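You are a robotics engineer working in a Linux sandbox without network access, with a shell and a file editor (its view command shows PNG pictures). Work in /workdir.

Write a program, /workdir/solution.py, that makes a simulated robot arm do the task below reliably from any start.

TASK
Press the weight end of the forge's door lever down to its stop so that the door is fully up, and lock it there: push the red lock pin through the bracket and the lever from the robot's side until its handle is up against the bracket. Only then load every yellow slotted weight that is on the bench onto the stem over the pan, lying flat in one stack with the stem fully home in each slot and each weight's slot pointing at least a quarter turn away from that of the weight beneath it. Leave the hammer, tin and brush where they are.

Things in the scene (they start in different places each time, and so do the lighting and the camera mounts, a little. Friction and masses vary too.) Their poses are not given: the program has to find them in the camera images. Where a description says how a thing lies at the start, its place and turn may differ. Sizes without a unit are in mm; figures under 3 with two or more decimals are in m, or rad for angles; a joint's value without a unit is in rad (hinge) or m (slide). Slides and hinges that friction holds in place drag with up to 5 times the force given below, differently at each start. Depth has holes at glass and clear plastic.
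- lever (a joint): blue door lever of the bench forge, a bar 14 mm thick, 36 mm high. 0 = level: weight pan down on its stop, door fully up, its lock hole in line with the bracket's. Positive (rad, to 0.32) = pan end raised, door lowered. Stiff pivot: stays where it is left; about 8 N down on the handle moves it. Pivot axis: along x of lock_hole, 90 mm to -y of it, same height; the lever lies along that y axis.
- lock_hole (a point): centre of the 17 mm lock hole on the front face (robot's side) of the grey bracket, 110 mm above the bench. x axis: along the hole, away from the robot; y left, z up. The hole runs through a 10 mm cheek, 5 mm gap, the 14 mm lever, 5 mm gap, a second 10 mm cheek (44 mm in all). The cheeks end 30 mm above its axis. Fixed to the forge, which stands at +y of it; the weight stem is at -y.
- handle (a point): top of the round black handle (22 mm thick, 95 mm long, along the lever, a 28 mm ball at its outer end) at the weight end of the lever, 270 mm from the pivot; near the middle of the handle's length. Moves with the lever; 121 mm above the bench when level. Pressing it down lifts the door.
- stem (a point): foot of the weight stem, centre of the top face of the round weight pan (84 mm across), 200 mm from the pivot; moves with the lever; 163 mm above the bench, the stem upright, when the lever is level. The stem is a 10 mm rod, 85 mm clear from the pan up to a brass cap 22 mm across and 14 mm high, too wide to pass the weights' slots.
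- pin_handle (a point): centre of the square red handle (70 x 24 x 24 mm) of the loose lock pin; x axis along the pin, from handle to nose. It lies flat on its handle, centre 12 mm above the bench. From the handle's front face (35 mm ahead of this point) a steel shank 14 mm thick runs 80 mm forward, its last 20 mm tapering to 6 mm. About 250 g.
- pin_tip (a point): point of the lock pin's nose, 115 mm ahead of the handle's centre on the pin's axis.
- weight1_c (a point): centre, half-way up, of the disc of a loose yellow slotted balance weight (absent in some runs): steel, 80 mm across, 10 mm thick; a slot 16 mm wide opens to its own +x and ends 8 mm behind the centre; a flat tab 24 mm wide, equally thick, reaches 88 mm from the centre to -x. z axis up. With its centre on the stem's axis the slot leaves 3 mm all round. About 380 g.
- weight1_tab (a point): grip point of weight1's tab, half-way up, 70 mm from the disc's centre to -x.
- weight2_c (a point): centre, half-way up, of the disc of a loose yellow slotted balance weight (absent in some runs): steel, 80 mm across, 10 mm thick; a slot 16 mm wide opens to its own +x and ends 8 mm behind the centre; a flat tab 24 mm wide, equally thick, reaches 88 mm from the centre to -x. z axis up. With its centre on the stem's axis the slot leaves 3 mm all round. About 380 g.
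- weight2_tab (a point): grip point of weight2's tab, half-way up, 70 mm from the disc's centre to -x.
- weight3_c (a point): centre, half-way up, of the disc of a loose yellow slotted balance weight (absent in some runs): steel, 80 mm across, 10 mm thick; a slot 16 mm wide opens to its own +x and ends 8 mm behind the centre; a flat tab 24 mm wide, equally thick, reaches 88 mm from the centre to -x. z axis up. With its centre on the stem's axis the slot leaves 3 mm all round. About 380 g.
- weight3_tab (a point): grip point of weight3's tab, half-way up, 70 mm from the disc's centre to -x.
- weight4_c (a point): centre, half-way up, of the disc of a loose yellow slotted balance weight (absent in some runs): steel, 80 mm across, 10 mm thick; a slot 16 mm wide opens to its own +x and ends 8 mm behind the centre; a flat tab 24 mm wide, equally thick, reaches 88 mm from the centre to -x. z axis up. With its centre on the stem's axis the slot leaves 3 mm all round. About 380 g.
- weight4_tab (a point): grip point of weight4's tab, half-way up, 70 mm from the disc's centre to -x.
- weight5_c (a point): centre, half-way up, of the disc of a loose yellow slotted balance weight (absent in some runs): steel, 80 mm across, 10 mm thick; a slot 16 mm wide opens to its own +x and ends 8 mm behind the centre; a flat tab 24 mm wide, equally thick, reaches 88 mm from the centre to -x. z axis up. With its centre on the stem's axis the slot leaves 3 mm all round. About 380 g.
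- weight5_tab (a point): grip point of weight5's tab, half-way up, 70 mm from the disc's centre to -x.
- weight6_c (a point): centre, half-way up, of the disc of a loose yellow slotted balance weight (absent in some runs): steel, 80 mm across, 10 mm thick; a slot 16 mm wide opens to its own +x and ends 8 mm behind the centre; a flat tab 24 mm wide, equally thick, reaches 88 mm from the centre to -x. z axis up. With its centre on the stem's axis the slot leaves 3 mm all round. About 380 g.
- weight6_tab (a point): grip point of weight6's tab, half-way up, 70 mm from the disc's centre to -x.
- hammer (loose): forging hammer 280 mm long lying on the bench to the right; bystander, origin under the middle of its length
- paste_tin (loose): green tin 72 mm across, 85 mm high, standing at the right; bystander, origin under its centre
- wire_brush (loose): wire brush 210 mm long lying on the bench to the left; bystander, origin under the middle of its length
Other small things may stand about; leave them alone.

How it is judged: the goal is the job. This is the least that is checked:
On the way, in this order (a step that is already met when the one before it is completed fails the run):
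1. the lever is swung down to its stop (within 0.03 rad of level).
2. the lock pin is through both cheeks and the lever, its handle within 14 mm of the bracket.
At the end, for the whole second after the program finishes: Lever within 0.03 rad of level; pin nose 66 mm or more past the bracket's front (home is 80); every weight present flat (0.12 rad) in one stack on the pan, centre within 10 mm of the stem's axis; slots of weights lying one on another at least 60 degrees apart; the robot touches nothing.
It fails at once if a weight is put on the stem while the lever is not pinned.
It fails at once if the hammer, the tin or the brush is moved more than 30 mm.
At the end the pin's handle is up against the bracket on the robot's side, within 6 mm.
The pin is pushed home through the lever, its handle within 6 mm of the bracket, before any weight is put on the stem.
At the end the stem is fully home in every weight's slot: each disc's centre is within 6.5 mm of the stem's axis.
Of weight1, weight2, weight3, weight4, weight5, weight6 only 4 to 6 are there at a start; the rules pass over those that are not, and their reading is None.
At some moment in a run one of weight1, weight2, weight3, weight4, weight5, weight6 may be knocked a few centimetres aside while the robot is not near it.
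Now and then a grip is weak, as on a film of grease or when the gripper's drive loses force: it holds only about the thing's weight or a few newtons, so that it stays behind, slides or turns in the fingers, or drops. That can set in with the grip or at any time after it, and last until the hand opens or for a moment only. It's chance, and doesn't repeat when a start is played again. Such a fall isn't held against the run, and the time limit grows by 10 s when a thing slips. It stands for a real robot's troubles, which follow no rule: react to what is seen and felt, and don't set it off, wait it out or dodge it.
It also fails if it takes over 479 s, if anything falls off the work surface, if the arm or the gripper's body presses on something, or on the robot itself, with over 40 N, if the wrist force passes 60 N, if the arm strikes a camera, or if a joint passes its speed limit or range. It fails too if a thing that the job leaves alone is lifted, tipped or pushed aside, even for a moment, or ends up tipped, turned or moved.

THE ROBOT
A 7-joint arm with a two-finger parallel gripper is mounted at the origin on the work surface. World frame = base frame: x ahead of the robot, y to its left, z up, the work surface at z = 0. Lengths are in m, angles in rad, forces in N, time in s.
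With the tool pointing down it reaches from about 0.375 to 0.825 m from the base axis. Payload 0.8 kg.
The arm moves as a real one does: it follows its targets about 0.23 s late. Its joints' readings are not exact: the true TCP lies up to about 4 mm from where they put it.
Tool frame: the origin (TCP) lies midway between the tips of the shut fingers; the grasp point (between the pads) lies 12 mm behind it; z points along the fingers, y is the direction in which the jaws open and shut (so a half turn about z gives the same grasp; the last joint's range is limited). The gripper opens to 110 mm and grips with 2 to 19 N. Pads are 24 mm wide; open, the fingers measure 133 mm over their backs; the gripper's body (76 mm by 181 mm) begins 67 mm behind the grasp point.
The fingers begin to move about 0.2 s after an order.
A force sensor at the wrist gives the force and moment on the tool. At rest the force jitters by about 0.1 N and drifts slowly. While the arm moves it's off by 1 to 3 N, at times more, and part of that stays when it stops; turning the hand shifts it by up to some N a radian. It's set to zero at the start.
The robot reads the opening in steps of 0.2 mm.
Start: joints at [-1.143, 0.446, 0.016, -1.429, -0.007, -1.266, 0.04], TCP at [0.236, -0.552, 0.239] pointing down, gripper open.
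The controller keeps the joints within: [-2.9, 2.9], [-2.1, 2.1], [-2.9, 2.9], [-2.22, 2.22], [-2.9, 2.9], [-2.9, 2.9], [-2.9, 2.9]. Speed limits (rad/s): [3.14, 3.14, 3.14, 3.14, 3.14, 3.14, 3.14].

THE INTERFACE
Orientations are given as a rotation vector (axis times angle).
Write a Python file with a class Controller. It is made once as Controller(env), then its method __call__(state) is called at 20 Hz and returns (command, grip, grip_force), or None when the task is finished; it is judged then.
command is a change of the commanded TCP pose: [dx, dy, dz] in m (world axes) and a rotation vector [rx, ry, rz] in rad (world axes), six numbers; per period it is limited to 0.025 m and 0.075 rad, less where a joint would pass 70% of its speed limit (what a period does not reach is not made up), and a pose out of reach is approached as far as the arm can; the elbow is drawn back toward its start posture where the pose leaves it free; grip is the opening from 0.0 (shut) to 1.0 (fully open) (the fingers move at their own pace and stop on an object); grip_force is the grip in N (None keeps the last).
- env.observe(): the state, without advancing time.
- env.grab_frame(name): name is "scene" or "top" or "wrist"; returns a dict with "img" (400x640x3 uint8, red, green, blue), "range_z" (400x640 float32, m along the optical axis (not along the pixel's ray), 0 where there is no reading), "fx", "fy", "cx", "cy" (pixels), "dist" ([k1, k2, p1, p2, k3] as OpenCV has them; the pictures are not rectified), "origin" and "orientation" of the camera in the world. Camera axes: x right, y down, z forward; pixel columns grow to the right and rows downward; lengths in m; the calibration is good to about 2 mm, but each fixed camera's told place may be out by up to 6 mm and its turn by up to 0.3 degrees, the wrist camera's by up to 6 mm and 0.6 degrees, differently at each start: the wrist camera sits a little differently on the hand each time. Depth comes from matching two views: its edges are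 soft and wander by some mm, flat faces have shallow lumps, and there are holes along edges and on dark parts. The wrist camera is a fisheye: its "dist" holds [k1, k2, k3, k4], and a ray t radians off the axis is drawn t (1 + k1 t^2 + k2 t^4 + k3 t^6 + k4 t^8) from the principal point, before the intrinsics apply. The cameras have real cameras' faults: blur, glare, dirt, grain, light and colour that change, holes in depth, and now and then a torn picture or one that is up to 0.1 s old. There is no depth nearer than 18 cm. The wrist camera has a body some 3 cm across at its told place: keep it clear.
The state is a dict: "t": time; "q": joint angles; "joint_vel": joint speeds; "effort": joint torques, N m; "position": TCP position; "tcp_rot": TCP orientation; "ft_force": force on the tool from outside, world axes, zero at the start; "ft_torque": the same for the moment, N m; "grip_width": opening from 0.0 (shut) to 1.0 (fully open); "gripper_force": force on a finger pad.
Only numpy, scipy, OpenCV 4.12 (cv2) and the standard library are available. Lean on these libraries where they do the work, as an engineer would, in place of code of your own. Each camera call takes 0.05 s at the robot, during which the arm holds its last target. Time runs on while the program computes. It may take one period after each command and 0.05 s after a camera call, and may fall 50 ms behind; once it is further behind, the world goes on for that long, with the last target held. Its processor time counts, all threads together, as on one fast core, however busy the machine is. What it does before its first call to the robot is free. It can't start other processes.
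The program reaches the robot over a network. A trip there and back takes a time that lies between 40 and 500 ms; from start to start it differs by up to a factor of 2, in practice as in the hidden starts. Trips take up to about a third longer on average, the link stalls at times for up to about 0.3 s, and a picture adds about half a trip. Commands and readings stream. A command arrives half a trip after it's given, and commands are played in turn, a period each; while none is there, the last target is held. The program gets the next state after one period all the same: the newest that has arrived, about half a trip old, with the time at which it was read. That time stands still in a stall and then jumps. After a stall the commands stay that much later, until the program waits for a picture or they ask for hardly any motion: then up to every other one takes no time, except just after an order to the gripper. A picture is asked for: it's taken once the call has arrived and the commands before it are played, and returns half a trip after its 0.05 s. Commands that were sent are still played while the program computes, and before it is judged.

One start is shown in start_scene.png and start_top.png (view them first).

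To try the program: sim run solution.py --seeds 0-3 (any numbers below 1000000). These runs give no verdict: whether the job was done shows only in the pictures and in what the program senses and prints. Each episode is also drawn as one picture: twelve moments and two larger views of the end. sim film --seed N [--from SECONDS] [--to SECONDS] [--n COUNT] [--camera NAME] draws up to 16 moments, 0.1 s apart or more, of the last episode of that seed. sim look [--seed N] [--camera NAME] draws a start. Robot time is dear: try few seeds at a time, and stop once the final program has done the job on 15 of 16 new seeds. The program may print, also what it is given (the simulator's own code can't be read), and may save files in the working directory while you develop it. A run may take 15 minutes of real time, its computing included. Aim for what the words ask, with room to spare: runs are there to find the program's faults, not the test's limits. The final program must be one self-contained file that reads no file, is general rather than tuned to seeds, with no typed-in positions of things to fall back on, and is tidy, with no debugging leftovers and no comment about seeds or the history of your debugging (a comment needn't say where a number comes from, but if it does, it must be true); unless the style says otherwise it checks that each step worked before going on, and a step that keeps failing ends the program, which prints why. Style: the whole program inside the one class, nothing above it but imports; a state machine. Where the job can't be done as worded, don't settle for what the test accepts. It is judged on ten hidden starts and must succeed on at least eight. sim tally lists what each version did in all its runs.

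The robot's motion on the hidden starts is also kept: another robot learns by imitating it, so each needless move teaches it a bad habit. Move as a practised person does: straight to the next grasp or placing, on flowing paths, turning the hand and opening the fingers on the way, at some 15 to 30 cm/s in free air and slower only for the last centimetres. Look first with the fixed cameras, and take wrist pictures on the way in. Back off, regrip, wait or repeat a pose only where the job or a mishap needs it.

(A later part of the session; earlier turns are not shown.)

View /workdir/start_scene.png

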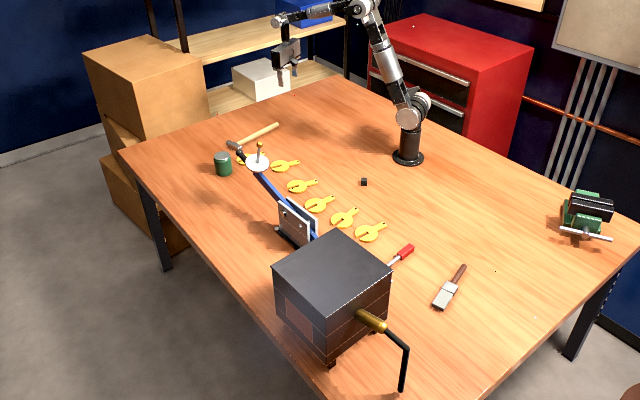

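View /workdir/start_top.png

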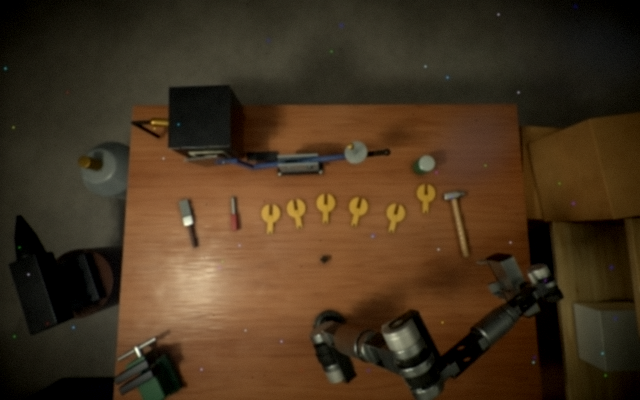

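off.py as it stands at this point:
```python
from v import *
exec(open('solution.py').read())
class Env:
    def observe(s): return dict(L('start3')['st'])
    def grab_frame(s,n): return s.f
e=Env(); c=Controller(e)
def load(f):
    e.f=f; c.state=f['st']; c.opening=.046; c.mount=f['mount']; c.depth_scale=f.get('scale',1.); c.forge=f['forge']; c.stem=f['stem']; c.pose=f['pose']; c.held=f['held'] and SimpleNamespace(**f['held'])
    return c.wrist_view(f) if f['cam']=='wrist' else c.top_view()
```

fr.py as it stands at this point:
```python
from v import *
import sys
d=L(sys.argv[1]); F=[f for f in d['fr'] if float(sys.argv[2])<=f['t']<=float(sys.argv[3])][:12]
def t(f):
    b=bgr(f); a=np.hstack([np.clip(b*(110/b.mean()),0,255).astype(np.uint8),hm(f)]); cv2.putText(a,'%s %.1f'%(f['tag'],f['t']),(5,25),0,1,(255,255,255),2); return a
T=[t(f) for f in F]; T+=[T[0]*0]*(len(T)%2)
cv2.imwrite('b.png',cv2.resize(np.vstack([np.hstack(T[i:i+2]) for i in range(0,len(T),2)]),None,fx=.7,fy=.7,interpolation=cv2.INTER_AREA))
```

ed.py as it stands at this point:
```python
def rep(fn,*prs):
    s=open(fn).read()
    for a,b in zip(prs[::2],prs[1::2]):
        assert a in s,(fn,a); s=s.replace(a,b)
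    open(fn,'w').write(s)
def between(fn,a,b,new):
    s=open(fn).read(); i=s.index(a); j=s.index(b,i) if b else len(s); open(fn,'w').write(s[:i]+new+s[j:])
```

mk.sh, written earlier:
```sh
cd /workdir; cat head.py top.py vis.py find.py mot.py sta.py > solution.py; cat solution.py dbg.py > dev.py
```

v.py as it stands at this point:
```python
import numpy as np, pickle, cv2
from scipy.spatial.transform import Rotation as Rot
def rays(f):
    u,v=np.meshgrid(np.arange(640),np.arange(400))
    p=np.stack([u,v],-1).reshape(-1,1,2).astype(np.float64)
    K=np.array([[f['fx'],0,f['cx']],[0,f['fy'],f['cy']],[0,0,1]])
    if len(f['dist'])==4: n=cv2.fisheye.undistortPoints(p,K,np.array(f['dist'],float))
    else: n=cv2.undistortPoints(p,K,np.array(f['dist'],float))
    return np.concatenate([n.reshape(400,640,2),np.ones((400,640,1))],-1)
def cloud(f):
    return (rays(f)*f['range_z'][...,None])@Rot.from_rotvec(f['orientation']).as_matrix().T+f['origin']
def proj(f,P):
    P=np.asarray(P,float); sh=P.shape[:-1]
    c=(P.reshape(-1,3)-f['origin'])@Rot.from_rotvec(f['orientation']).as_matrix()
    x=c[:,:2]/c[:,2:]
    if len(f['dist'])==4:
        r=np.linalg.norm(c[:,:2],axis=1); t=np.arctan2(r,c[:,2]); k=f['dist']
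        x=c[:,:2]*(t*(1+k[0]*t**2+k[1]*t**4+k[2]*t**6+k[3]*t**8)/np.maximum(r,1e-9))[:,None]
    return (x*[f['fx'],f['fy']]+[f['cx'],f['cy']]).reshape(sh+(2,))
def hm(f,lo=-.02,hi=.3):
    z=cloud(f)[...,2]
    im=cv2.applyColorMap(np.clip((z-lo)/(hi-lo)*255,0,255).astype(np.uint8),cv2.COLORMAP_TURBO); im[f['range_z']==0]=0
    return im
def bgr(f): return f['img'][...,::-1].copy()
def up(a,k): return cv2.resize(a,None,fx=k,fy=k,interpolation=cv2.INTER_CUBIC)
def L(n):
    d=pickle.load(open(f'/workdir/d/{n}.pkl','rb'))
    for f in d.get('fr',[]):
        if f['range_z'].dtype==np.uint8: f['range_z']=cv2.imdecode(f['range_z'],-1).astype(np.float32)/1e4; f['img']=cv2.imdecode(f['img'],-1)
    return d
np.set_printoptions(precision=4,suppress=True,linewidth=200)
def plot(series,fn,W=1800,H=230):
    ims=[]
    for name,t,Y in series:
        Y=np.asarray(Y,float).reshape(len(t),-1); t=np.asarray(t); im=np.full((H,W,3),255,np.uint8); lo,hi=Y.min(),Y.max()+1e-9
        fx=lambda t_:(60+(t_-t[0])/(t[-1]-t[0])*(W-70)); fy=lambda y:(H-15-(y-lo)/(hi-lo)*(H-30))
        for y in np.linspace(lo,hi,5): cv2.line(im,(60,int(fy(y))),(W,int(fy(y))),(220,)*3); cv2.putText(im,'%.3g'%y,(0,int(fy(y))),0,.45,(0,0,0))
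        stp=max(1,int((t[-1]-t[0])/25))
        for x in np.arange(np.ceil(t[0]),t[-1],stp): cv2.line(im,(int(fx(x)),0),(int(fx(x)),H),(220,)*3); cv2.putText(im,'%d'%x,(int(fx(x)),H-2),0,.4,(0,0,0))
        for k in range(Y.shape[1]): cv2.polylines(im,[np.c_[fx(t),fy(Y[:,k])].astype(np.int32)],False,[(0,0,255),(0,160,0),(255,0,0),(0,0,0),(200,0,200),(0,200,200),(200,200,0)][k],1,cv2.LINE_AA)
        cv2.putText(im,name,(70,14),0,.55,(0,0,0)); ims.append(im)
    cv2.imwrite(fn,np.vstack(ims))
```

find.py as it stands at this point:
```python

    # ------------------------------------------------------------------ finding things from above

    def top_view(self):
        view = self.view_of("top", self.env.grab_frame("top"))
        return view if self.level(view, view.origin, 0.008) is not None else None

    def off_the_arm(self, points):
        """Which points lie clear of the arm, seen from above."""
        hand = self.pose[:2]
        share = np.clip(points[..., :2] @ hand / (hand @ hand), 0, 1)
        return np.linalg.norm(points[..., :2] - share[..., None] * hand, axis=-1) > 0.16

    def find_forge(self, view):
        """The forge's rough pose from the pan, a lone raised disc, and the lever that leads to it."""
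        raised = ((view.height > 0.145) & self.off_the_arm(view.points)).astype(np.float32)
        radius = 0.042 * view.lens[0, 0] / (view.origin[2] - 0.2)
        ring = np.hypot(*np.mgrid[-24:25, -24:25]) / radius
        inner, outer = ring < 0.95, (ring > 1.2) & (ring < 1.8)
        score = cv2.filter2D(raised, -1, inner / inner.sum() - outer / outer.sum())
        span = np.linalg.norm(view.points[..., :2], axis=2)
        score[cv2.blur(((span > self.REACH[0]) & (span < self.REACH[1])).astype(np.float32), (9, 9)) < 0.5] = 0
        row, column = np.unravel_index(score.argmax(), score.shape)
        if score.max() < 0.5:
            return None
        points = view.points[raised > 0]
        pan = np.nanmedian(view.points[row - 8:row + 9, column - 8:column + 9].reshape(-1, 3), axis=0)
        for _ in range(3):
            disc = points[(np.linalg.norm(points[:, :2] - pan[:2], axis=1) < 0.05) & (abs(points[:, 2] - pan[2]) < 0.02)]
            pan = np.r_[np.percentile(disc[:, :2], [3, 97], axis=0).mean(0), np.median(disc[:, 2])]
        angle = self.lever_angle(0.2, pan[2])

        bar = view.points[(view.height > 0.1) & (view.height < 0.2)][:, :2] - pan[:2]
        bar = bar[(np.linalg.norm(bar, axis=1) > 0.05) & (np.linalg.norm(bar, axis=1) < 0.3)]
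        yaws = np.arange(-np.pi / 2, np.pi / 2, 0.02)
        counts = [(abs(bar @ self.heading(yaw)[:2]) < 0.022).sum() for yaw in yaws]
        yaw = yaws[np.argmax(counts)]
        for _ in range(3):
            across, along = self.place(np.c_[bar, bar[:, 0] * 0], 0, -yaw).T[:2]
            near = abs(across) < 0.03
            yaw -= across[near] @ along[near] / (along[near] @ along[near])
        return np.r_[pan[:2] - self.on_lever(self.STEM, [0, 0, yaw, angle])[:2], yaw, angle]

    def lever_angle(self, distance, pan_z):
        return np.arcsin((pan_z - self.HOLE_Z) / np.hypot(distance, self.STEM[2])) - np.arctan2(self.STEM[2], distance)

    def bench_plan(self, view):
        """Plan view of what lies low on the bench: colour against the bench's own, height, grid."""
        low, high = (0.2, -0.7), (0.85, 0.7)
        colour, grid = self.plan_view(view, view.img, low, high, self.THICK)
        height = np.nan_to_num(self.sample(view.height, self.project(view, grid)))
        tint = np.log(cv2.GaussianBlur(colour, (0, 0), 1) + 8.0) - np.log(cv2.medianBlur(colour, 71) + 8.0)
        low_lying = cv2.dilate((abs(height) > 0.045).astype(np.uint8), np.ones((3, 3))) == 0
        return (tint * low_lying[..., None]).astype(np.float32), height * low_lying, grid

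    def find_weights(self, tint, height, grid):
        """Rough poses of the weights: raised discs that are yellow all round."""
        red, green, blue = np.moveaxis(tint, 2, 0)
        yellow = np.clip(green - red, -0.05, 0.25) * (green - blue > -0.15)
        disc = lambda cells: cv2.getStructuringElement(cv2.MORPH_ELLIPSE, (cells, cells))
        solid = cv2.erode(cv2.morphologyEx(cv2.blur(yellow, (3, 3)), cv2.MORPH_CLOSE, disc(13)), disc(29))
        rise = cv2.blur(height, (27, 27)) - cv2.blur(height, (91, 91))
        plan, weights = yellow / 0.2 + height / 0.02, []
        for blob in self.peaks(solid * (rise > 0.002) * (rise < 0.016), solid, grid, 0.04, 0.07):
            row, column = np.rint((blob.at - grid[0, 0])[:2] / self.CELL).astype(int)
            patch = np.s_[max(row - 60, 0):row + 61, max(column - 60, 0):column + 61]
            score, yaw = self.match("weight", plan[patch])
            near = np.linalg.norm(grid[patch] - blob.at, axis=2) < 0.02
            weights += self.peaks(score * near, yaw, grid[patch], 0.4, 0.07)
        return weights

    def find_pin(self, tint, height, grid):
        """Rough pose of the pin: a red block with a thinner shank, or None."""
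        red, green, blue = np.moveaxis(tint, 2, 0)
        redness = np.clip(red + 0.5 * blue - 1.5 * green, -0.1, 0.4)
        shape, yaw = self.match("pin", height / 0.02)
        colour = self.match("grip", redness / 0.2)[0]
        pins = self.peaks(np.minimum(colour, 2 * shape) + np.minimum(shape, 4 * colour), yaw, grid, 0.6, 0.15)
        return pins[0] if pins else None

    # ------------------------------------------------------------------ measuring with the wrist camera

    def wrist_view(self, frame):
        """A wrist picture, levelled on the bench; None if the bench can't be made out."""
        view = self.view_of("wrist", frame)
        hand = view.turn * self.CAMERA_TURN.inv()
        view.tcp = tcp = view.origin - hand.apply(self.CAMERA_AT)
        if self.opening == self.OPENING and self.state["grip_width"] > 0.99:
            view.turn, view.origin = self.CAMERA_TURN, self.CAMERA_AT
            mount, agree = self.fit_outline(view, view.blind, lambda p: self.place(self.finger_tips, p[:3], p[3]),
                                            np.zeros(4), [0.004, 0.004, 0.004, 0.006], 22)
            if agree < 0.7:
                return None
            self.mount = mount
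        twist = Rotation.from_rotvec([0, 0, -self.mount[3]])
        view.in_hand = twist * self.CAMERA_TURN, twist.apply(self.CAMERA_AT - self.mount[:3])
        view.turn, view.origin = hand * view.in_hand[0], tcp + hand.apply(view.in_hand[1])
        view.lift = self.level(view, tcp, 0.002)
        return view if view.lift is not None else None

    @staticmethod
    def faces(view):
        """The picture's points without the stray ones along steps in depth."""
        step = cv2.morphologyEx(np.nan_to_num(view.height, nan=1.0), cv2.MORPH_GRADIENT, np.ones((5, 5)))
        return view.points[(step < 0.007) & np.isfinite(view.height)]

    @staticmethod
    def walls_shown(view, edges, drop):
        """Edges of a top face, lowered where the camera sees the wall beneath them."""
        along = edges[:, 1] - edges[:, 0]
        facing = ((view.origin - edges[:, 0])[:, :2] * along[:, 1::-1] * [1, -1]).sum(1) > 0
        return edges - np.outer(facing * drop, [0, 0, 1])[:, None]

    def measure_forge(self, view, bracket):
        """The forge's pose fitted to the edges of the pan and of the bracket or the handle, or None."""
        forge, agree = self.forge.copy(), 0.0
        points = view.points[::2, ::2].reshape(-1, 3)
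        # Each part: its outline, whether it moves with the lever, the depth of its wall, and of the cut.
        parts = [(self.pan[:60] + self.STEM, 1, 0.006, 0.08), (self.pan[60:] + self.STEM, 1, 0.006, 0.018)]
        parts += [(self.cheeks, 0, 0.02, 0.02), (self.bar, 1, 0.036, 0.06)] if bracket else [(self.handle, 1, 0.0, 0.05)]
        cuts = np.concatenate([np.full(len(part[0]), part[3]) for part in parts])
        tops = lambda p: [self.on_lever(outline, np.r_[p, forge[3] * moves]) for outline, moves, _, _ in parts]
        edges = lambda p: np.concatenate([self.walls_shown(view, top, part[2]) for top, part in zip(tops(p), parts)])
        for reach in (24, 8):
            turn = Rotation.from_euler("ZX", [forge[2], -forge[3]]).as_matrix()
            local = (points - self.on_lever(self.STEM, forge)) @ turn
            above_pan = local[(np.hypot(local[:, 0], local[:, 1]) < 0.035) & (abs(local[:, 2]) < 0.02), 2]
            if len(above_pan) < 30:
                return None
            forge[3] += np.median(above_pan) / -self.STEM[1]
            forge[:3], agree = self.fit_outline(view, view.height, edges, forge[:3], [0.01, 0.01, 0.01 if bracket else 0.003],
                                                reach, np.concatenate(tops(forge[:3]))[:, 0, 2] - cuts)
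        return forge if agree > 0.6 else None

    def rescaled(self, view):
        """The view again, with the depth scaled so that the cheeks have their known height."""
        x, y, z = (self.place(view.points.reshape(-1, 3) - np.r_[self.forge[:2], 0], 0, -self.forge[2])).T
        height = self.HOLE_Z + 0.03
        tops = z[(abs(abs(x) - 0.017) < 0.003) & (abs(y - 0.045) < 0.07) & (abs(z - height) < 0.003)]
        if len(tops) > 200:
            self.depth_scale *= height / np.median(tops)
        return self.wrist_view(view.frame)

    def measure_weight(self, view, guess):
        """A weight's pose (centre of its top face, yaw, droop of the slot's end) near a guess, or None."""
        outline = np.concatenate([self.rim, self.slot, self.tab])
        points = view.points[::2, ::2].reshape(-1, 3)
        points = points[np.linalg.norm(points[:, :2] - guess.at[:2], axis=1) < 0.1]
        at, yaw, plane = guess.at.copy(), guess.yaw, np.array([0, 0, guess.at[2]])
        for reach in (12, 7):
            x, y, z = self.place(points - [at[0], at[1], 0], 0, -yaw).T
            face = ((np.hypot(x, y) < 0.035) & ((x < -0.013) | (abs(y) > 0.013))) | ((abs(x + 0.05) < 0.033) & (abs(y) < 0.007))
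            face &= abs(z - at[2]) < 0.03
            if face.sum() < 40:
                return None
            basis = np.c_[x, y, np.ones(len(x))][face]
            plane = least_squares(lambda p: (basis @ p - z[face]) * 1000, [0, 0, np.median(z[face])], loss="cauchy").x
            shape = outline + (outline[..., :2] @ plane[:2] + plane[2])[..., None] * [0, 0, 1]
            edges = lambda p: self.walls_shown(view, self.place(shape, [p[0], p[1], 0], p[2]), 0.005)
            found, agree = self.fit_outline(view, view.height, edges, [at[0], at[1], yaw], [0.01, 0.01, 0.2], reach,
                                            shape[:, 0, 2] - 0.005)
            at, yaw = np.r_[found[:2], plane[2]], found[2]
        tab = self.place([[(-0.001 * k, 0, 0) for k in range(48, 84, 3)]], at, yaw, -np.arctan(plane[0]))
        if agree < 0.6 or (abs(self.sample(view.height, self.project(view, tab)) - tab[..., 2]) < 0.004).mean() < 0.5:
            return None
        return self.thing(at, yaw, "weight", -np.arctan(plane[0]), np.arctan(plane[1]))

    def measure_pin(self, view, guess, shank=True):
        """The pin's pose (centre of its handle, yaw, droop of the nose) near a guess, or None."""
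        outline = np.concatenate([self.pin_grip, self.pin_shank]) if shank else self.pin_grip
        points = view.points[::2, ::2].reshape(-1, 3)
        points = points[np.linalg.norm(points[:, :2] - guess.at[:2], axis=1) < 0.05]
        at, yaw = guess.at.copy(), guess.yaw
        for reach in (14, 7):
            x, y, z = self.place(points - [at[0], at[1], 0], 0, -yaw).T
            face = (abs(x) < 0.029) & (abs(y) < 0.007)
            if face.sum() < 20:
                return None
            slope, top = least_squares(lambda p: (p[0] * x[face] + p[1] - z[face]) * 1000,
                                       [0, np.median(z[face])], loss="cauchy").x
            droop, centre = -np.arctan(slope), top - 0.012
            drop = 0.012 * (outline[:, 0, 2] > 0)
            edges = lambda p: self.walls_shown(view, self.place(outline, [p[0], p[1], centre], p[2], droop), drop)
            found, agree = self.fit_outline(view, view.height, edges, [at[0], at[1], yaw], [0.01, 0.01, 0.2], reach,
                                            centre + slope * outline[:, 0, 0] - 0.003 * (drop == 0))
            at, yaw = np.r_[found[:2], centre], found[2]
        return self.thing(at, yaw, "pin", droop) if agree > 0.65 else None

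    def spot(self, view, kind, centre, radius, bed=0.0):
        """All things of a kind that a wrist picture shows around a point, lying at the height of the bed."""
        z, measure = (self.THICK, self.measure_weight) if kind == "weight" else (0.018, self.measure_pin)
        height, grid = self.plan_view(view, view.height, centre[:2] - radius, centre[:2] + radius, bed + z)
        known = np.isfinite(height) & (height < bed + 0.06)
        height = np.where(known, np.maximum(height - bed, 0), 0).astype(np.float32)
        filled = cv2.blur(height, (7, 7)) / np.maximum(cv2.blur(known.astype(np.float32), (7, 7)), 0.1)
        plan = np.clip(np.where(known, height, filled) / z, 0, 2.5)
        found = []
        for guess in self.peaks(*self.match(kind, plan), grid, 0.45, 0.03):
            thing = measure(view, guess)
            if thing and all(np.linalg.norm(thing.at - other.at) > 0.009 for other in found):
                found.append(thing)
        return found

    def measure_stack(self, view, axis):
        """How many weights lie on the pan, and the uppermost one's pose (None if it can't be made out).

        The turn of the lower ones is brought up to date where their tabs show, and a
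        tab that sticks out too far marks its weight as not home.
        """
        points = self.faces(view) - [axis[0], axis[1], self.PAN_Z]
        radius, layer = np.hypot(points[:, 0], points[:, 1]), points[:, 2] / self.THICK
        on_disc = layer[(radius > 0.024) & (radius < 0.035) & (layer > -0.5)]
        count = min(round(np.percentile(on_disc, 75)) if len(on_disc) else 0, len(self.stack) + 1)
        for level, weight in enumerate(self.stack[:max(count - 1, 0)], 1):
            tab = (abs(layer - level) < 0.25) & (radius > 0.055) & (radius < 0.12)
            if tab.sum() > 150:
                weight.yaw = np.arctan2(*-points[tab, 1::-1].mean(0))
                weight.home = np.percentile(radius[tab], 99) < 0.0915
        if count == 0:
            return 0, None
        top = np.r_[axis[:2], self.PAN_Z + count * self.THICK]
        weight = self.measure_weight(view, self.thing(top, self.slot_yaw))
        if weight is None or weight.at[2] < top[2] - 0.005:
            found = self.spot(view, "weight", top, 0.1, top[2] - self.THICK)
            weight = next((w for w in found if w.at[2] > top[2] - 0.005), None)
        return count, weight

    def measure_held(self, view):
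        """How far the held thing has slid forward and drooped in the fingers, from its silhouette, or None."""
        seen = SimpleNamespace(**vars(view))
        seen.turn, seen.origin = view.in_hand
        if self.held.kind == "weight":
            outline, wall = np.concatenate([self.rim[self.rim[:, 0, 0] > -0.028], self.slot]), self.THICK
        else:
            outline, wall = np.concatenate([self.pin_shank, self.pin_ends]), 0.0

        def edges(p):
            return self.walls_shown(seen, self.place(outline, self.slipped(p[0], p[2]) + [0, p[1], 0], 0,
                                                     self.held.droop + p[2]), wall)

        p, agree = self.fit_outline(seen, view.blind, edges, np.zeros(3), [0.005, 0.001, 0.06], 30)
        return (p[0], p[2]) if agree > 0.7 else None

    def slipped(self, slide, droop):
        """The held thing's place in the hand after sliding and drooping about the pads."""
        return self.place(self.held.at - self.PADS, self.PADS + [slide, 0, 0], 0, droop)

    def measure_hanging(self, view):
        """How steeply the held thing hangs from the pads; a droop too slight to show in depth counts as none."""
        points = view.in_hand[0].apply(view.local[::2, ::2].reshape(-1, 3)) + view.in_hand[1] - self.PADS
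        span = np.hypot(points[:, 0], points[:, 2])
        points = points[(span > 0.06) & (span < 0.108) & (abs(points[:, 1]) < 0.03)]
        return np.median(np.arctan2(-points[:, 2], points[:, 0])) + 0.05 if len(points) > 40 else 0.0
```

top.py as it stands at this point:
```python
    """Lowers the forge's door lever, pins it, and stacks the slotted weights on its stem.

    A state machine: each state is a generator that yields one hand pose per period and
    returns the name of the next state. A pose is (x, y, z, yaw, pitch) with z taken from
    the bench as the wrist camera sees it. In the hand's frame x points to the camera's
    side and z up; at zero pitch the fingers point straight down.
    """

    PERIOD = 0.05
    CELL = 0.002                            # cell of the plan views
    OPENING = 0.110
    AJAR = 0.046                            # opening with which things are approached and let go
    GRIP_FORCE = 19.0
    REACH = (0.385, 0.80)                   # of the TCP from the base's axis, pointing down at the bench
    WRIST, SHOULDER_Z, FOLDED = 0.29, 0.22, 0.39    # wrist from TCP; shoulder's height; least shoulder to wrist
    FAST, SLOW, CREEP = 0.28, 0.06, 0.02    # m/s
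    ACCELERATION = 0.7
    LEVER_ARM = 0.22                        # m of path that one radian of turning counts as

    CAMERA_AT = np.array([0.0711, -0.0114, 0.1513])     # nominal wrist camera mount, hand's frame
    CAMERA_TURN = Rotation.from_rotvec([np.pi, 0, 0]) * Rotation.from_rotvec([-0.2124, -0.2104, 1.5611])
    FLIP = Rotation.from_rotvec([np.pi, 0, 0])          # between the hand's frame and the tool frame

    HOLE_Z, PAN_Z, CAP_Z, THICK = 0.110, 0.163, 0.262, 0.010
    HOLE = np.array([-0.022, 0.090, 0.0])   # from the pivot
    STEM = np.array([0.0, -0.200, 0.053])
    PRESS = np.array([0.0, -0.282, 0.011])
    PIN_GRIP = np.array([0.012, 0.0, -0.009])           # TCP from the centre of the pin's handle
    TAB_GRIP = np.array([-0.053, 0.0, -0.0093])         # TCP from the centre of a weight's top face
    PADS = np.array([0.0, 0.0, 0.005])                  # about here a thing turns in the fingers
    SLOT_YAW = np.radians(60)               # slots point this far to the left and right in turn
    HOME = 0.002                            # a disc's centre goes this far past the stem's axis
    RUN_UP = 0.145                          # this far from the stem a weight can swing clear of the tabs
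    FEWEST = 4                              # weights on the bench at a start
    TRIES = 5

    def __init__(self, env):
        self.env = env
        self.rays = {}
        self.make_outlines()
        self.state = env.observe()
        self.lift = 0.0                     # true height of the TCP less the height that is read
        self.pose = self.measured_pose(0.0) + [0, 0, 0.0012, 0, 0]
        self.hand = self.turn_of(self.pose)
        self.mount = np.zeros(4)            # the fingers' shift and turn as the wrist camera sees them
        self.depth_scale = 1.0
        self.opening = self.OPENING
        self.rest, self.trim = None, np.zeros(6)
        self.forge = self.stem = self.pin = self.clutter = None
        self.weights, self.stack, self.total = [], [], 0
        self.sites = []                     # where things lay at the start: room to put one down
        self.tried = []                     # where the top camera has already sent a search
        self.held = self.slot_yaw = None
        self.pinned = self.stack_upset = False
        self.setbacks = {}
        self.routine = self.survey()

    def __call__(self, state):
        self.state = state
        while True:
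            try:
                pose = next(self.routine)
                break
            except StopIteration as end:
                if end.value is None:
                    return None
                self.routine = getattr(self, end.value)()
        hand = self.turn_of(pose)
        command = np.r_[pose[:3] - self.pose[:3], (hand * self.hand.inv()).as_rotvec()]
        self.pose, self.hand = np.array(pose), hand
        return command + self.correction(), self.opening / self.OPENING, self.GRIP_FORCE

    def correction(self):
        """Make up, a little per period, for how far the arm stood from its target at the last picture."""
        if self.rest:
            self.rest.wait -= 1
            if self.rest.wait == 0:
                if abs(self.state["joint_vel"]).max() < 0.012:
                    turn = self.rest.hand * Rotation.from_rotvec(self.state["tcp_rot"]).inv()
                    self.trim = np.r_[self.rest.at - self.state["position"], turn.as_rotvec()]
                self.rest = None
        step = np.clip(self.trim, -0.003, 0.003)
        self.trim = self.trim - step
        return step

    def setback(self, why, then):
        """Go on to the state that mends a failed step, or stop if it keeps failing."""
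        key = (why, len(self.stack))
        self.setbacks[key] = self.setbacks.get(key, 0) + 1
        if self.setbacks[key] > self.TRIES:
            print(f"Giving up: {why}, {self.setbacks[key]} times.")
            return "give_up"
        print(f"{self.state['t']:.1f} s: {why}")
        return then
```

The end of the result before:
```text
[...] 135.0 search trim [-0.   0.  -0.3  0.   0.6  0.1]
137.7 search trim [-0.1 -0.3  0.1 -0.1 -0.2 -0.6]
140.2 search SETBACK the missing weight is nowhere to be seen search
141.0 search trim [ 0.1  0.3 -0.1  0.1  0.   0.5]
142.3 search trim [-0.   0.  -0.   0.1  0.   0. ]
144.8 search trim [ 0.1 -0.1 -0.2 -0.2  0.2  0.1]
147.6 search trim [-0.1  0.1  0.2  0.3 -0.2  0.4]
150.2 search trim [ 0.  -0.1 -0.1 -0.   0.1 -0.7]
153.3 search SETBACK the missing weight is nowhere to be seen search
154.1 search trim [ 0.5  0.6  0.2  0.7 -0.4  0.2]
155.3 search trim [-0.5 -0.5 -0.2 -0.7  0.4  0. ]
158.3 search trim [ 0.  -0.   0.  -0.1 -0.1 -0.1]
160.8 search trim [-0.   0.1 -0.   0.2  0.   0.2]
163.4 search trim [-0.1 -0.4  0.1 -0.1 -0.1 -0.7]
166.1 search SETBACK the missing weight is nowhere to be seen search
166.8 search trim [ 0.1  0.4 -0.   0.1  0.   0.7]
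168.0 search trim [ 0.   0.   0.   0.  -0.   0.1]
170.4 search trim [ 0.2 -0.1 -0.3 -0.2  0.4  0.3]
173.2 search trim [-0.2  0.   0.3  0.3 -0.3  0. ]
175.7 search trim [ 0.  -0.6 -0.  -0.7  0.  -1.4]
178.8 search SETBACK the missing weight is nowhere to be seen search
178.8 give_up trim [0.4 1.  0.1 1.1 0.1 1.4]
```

```bash
cd /workdir; cat > topv.py <<'E'
from off import *
import sys
ims=[]
for n,k in [a.split(':') for a in sys.argv[1:]]:
  d=L(n); f=[f for f in d['fr'] if f['cam']=='top'][int(k)]; v=load(f); B=c.bench_plan(v); W=c.find_weights(*B); P=c.find_pin(*B)
  im=up(bgr(f),3)
  for w in W+[P]*bool(P):
    a,b=c.project(v,np.array([w.at,w.at-.08*c.heading(w.yaw)]))*3+1; cv2.circle(im,tuple(a.astype(int).tolist()),36,(0,255,0)); cv2.line(im,tuple(a.astype(int).tolist()),tuple(b.astype(int).tolist()),(255,0,0))
  print(n,[w.at[:2].round(2).tolist() for w in W]); ims.append(im[330:850,400:1600])
cv2.imwrite('a.png',np.vstack(ims))
E
python3 topv.py rbe23:0 rbe23:1; python3 fr.py rbe23 68 69
```

View /workdir/a.png

View /workdir/b.png

```text
rbe23 [[0.46, -0.45], [0.49, -0.11], [0.54, -0.3], [0.53, -0.01], [0.47, 0.2], [0.64, 0.38]]
rbe23 [[0.46, -0.44]]
```

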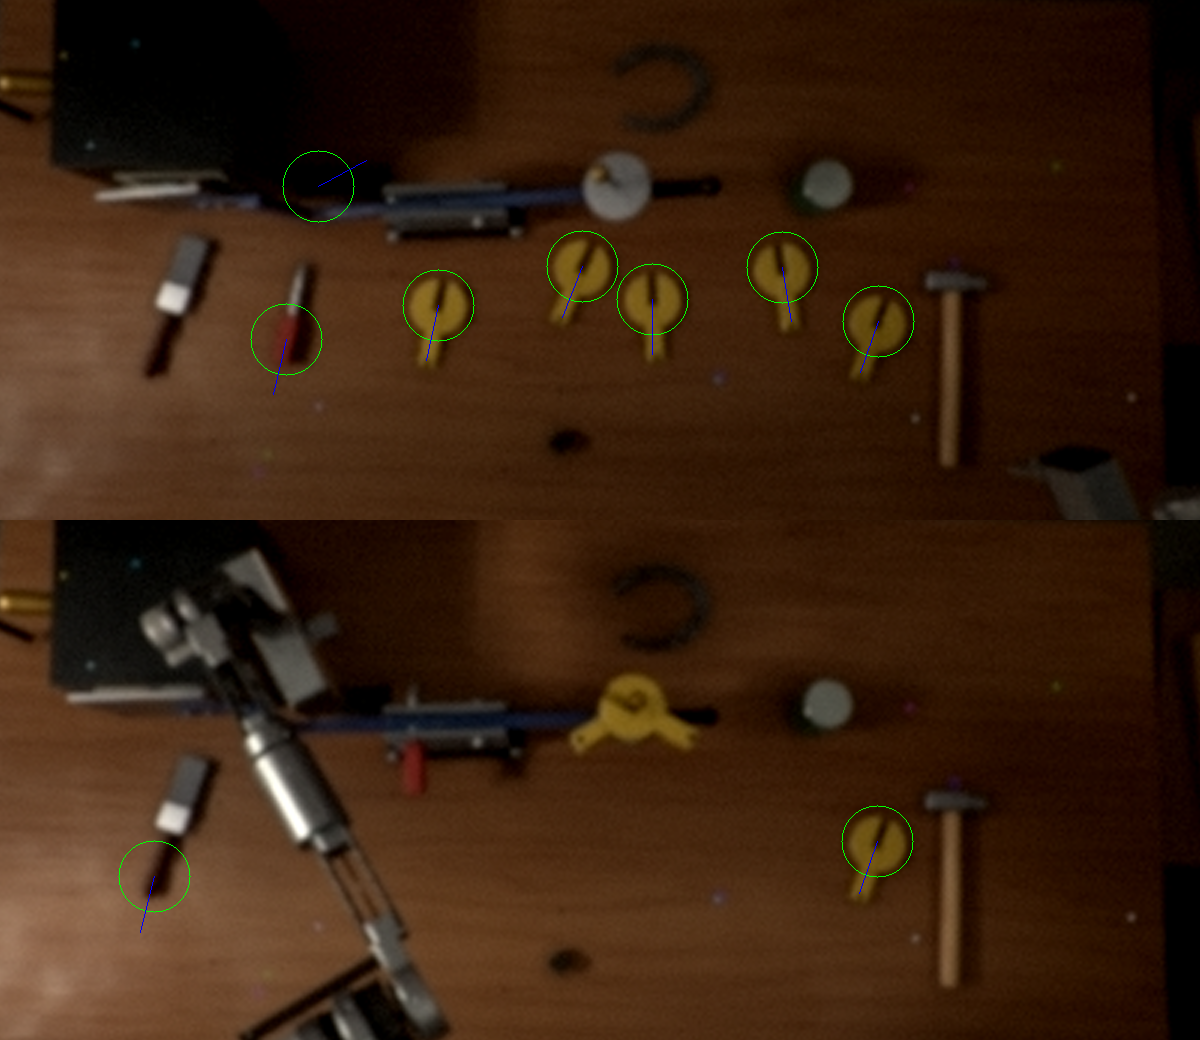

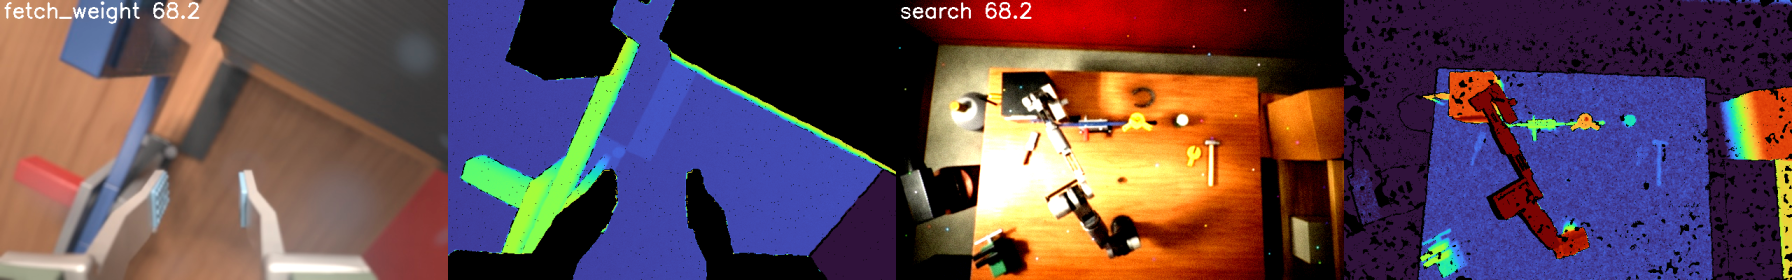

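```bash
cd /workdir; cat > grab2.py <<'E'
import numpy as np, pickle, zlib
class Controller:
    def __init__(s, env): s.env=env
    def __call__(s, st):
        f=s.env.grab_frame('top'); n='s%04x'%(zlib.crc32(np.array(f['origin']).round(4).tobytes())&0xffff)
        pickle.dump(dict(top=f),open(f'/workdir/d/{n}.pkl','wb')); return None
E
sim run grab2.py --seeds 100-123 | tail -1
python3 - <<'E'
from ed import *
rep('find.py','''"""Plan view of what lies low on the bench: colour against the bench's own, height, grid."""''','''"""Plan view of what lies low on the bench: colour against the bench's own, height, grid.

        Tall things and deep shadow, where colour means nothing, are left blank.
        """''',
"        return (tint * low_lying[..., None])","        lit = cv2.GaussianBlur(colour, (0, 0), 1)[..., 0] > 20\n        return (tint * (low_lying & lit)[..., None])")
rep('top.py',"""                    turn = self.rest.hand * Rotation.from_rotvec(self.state["tcp_rot"]).inv()
                    self.trim = np.r_[self.rest.at - self.state["position"], turn.as_rotvec()]
""","""                    shift = self.rest.at - self.state["position"]
                    turn = (self.rest.hand * Rotation.from_rotvec(self.state["tcp_rot"]).inv()).as_rotvec()
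                    self.trim = np.r_[shift * (abs(shift) > 0.0015), turn * (abs(turn) > 0.006)]
""","for how far the arm stood from its target at the last picture","for what the arm fell short of its target at the last picture")
E
sh mk.sh; cat > t10.py <<'E'
from off import *
import glob,os
fs=[(os.path.basename(p)[:-4]) for p in sorted(glob.glob('d/s*.pkl'))+['d/rbe23.pkl','d/r006d.pkl','d/r6aaa.pkl','d/r7e91.pkl']]
pk=c.peaks; info={}
def peaks(sc,y,g,least,ap):
    if ap==.07 and least<.1: info['b']=[round(float(sc[np.unravel_index(np.linalg.norm(g-b.at,axis=2).argmin(),sc.shape)]),2) for b in pk(sc,y,g,0.,ap)][:8]
    if ap==.15: info['p']=[round(float(sc[np.unravel_index(np.linalg.norm(g-b.at,axis=2).argmin(),sc.shape)]),2) for b in pk(sc,y,g,0.,ap)][:2]
    return pk(sc,y,g,least,ap)
c.peaks=peaks; ims=[]
for n in fs:
  d=L(n); e.f=f=d['top'] if 'top' in d else d['fr'][0]; v=c.top_view(); fo=c.find_forge(v); B=c.bench_plan(v); W=c.find_weights(*B); P=c.find_pin(*B)
  print(n,fo,len(W),info['b'],info['p'])
  b=bgr(f); im=up(np.clip(b*(120/b[150:250,200:450].mean()),0,255).astype(np.uint8),1.3); q=lambda a:tuple((a*1.3).astype(int).tolist())
  for w in W+[P]*bool(P):
    a,b=c.project(v,np.array([w.at,w.at-.08*c.heading(w.yaw)])); cv2.circle(im,q(a),15,(0,255,0)); cv2.line(im,q(a),q(b),(255,0,0))
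  for p in c.project(v,c.on_lever([c.STEM,c.HOLE,c.PRESS],fo)): cv2.circle(im,q(p),2,(0,0,255),-1)
  im=im[150:330,200:680].copy(); cv2.putText(im,n,(0,175),0,.5,(255,255,255)); ims.append(im)
ims+=[ims[0]*0]*(-len(ims)%4)
cv2.imwrite('a.png',np.vstack([np.hstack(ims[i:i+4]) for i in range(0,len(ims),4)]))
d=L('r006d'); f=[f for f in d['fr'] if f['cam']=='top'][-1]; v=load(f); Q=c.place(c.faces(v) if 0 else v.points.reshape(-1,3)-np.r_[c.forge[:2],0],0,-c.forge[2])
for y in np.arange(.14,.56,.03):
  m=(abs(Q[:,1]-y)<.015)&(Q[:,2]>.1)&(Q[:,0]<.03)&(Q[:,0]>-.08); print(round(y,2),np.percentile(Q[m,0],3).round(3) if m.any() else '',Q[m,2].max().round(3) if m.any() else '')
E
python3 t10.py
```

View /workdir/a.png

```text
24 run
s1109 [ 0.6796  0.1103 -0.0307  0.1621] 5 [0.12, 0.11, 0.11, 0.07, 0.04, 0.02, 0.02, 0.02] [1.37, 0.76]
s18b1 [ 0.6348  0.0121 -0.0046  0.2923] 4 [0.25, 0.19, 0.17, 0.16, 0.02, 0.01, 0.01, 0.01] [1.55, 1.13]
s1b5d [0.6576 0.066  0.0224 0.263 ] 4 [0.25, 0.25, 0.25, 0.21, 0.05, 0.05, 0.03, 0.02] [1.72, 1.04]
s2228 [0.6195 0.0767 0.0628 0.1257] 7 [0.18, 0.16, 0.15, 0.12, 0.09, 0.07, 0.05, 0.03] [1.22, 0.63]
s2c49 [0.6711 0.144  0.0056 0.1663] 6 [0.24, 0.23, 0.18, 0.15, 0.14, 0.04, 0.01, 0.01] [1.28, 0.89]
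s3855 [0.6867 0.0832 0.0197 0.232 ] 3 [0.25, 0.23, 0.11, 0.03, 0.03, 0.02, 0.02, 0.01] [1.6, 0.95]
s44c0 [ 0.6639  0.0596 -0.0615  0.194 ] 6 [0.25, 0.24, 0.24, 0.23, 0.22, 0.19, 0.01, 0.01] [1.78, 1.18]
s4c92 [ 0.6424  0.0219 -0.0258  0.2231] 4 [0.24, 0.22, 0.22, 0.21, 0.02, 0.02, 0.01, 0.01] [1.66, 0.89]
s4cfe [0.7058 0.1179 0.0147 0.1992] 5 [0.2, 0.19, 0.18, 0.17, 0.15, 0.03, 0.03, 0.02] [1.27, 0.72]
s4f83 [ 0.619   0.0659 -0.0617  0.285 ] 4 [0.22, 0.18, 0.15, 0.11, 0.03, 0.02, 0.02, 0.01] [1.49, 0.92]
s54ee [0.6656 0.1056 0.0469 0.2305] 5 [0.25, 0.25, 0.24, 0.24, 0.23, 0.04, 0.03, 0.02] [1.98, 0.89]
s6414 [ 0.6529  0.0914 -0.0585  0.1618] 6 [0.14, 0.14, 0.09, 0.08, 0.07, 0.07, 0.02, 0.02] [1.9, 0.93]
s6c90 [ 0.6975  0.1361 -0.067   0.2616] 3 [0.25, 0.15, 0.06, 0.04, 0.02, 0.01, 0.01, 0.01] [1.43, 0.99]
s6d87 [ 0.7068  0.0844 -0.0568  0.2194] 5 [0.25, 0.22, 0.18, 0.07, 0.05, 0.02, 0.01, 0.01] [1.14, 0.69]
s7396 [ 0.6791  0.1228 -0.0782  0.2971] 4 [0.13, 0.13, 0.12, 0.12, 0.02, 0.01, 0.01, 0.01] [1.77, 0.66]
sa136 [ 0.6913  0.1544 -0.0261  0.2409] 4 [0.25, 0.25, 0.25, 0.23, 0.04, 0.02, 0.01, 0.01] [1.32, 0.64]
sb5ed [0.666  0.138  0.0478 0.2156] 5 [0.24, 0.24, 0.24, 0.24, 0.23, 0.01, 0.01, 0.01] [1.81, 0.68]
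sbedc [ 0.6639  0.1176 -0.0314  0.2459] 6 [0.13, 0.12, 0.12, 0.12, 0.11, 0.1, 0.02, 0.02] [1.14, 0.78]
sca27 [0.5767 0.0621 0.0223 0.2076] 6 [0.25, 0.25, 0.23, 0.2, 0.19, 0.14, 0.01, 0.01] [1.55, 0.74]
se755 [0.6315 0.0179 0.0795 0.2756] 5 [0.19, 0.18, 0.18, 0.17, 0.16, 0.01, 0.0, 0.0] [1.47, 1.0]
se81d [0.6403 0.1201 0.0337 0.1846] 6 [0.2, 0.19, 0.18, 0.18, 0.17, 0.04, 0.02, 0.01] [1.55, 0.93]
sea06 [ 0.649   0.1059 -0.0838  0.1477] 5 [0.25, 0.25, 0.22, 0.21, 0.18, 0.02, 0.02, 0.01] [1.59, 0.93]
sfc73 [0.6159 0.1817 0.0997 0.2205] 6 [0.12, 0.11, 0.09, 0.08, 0.05, 0.05, 0.02, 0.02] [1.35, 0.59]
sff1b [0.6286 0.0407 0.0261 0.2297] 4 [0.1, 0.07, 0.07, 0.07, 0.04, 0.01, 0.01, 0.01] [1.73, 0.86]
start0 [0.6253 0.0363 0.0149 0.1358] 5 [0.19, 0.13, 0.13, 0.11, 0.1, 0.01, 0.01, 0.0] [1.55, 0.92]
start1 [ 0.6107  0.0918 -0.0707  0.2351] 5 [0.11, 0.11, 0.1, 0.09, 0.07, 0.02, 0.01, 0.01] [1.99, 0.81]
start2 [0.6209 0.1698 0.0992 0.1829] 5 [0.21, 0.2, 0.19, 0.16, 0.12, 0.02, 0.01, 0.01] [1.75, 0.69]
start3 [ 0.6649  0.0697 -0.0871  0.2683] 4 [0.21, 0.2, 0.13, 0.09, 0.03, 0.01, 0.01, 0.01] [1.02, 0.7]
start4 [ 0.6434  0.085  -0.04    0.1381] 4 [0.16, 0.16, 0.14, 0.08, 0.02, 0.01, 0.01, 0.01] [1.72, 0.59]
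start5 [ 0.6779  0.1119 -0.0881  0.2303] 6 [0.16, 0.15, 0.15, 0.14, 0.13, 0.13, 0.01, 0.01] [1.76, 0.85]
rbe23 [0.6069 0.1325 0.0679 0.276 ] 5 [0.25, 0.25, 0.25, 0.24, 0.23, 0.02, 0.02, 0.02] [1.58, 1.07]
r006d [ 0.6626  0.1116 -0.054   0.1886] 5 [0.18, 0.16, 0.16, 0.16, 0.12, 0.02, 0.01, 0.0] [1.73, 0.74]
r6aaa [ 0.6559  0.1192 -0.0214  0.3066] 5 [0.17, 0.16, 0.16, 0.15, 0.15, 0.01, 0.01, 0.01] [1.76, 0.94]
r7e91 [0.6655 0.0887 0.0555 0.2535] 5 [0.25, 0.22, 0.17, 0.13, 0.11, 0.02, 0.01, 0.01] [1.39, 1.04]
0.14 -0.017 0.128
0.17 -0.015 0.131
0.2 -0.015 0.132
0.23 -0.015 0.211
0.26 -0.016 0.256
0.29 -0.012 0.306
0.32 -0.004 0.306
0.35 -0.002 0.306
0.38 -0.003 0.308
0.41 -0.001 0.306
0.44 0.0 0.304
0.47 0.015 0.261
0.5  
0.53  
0.56
```

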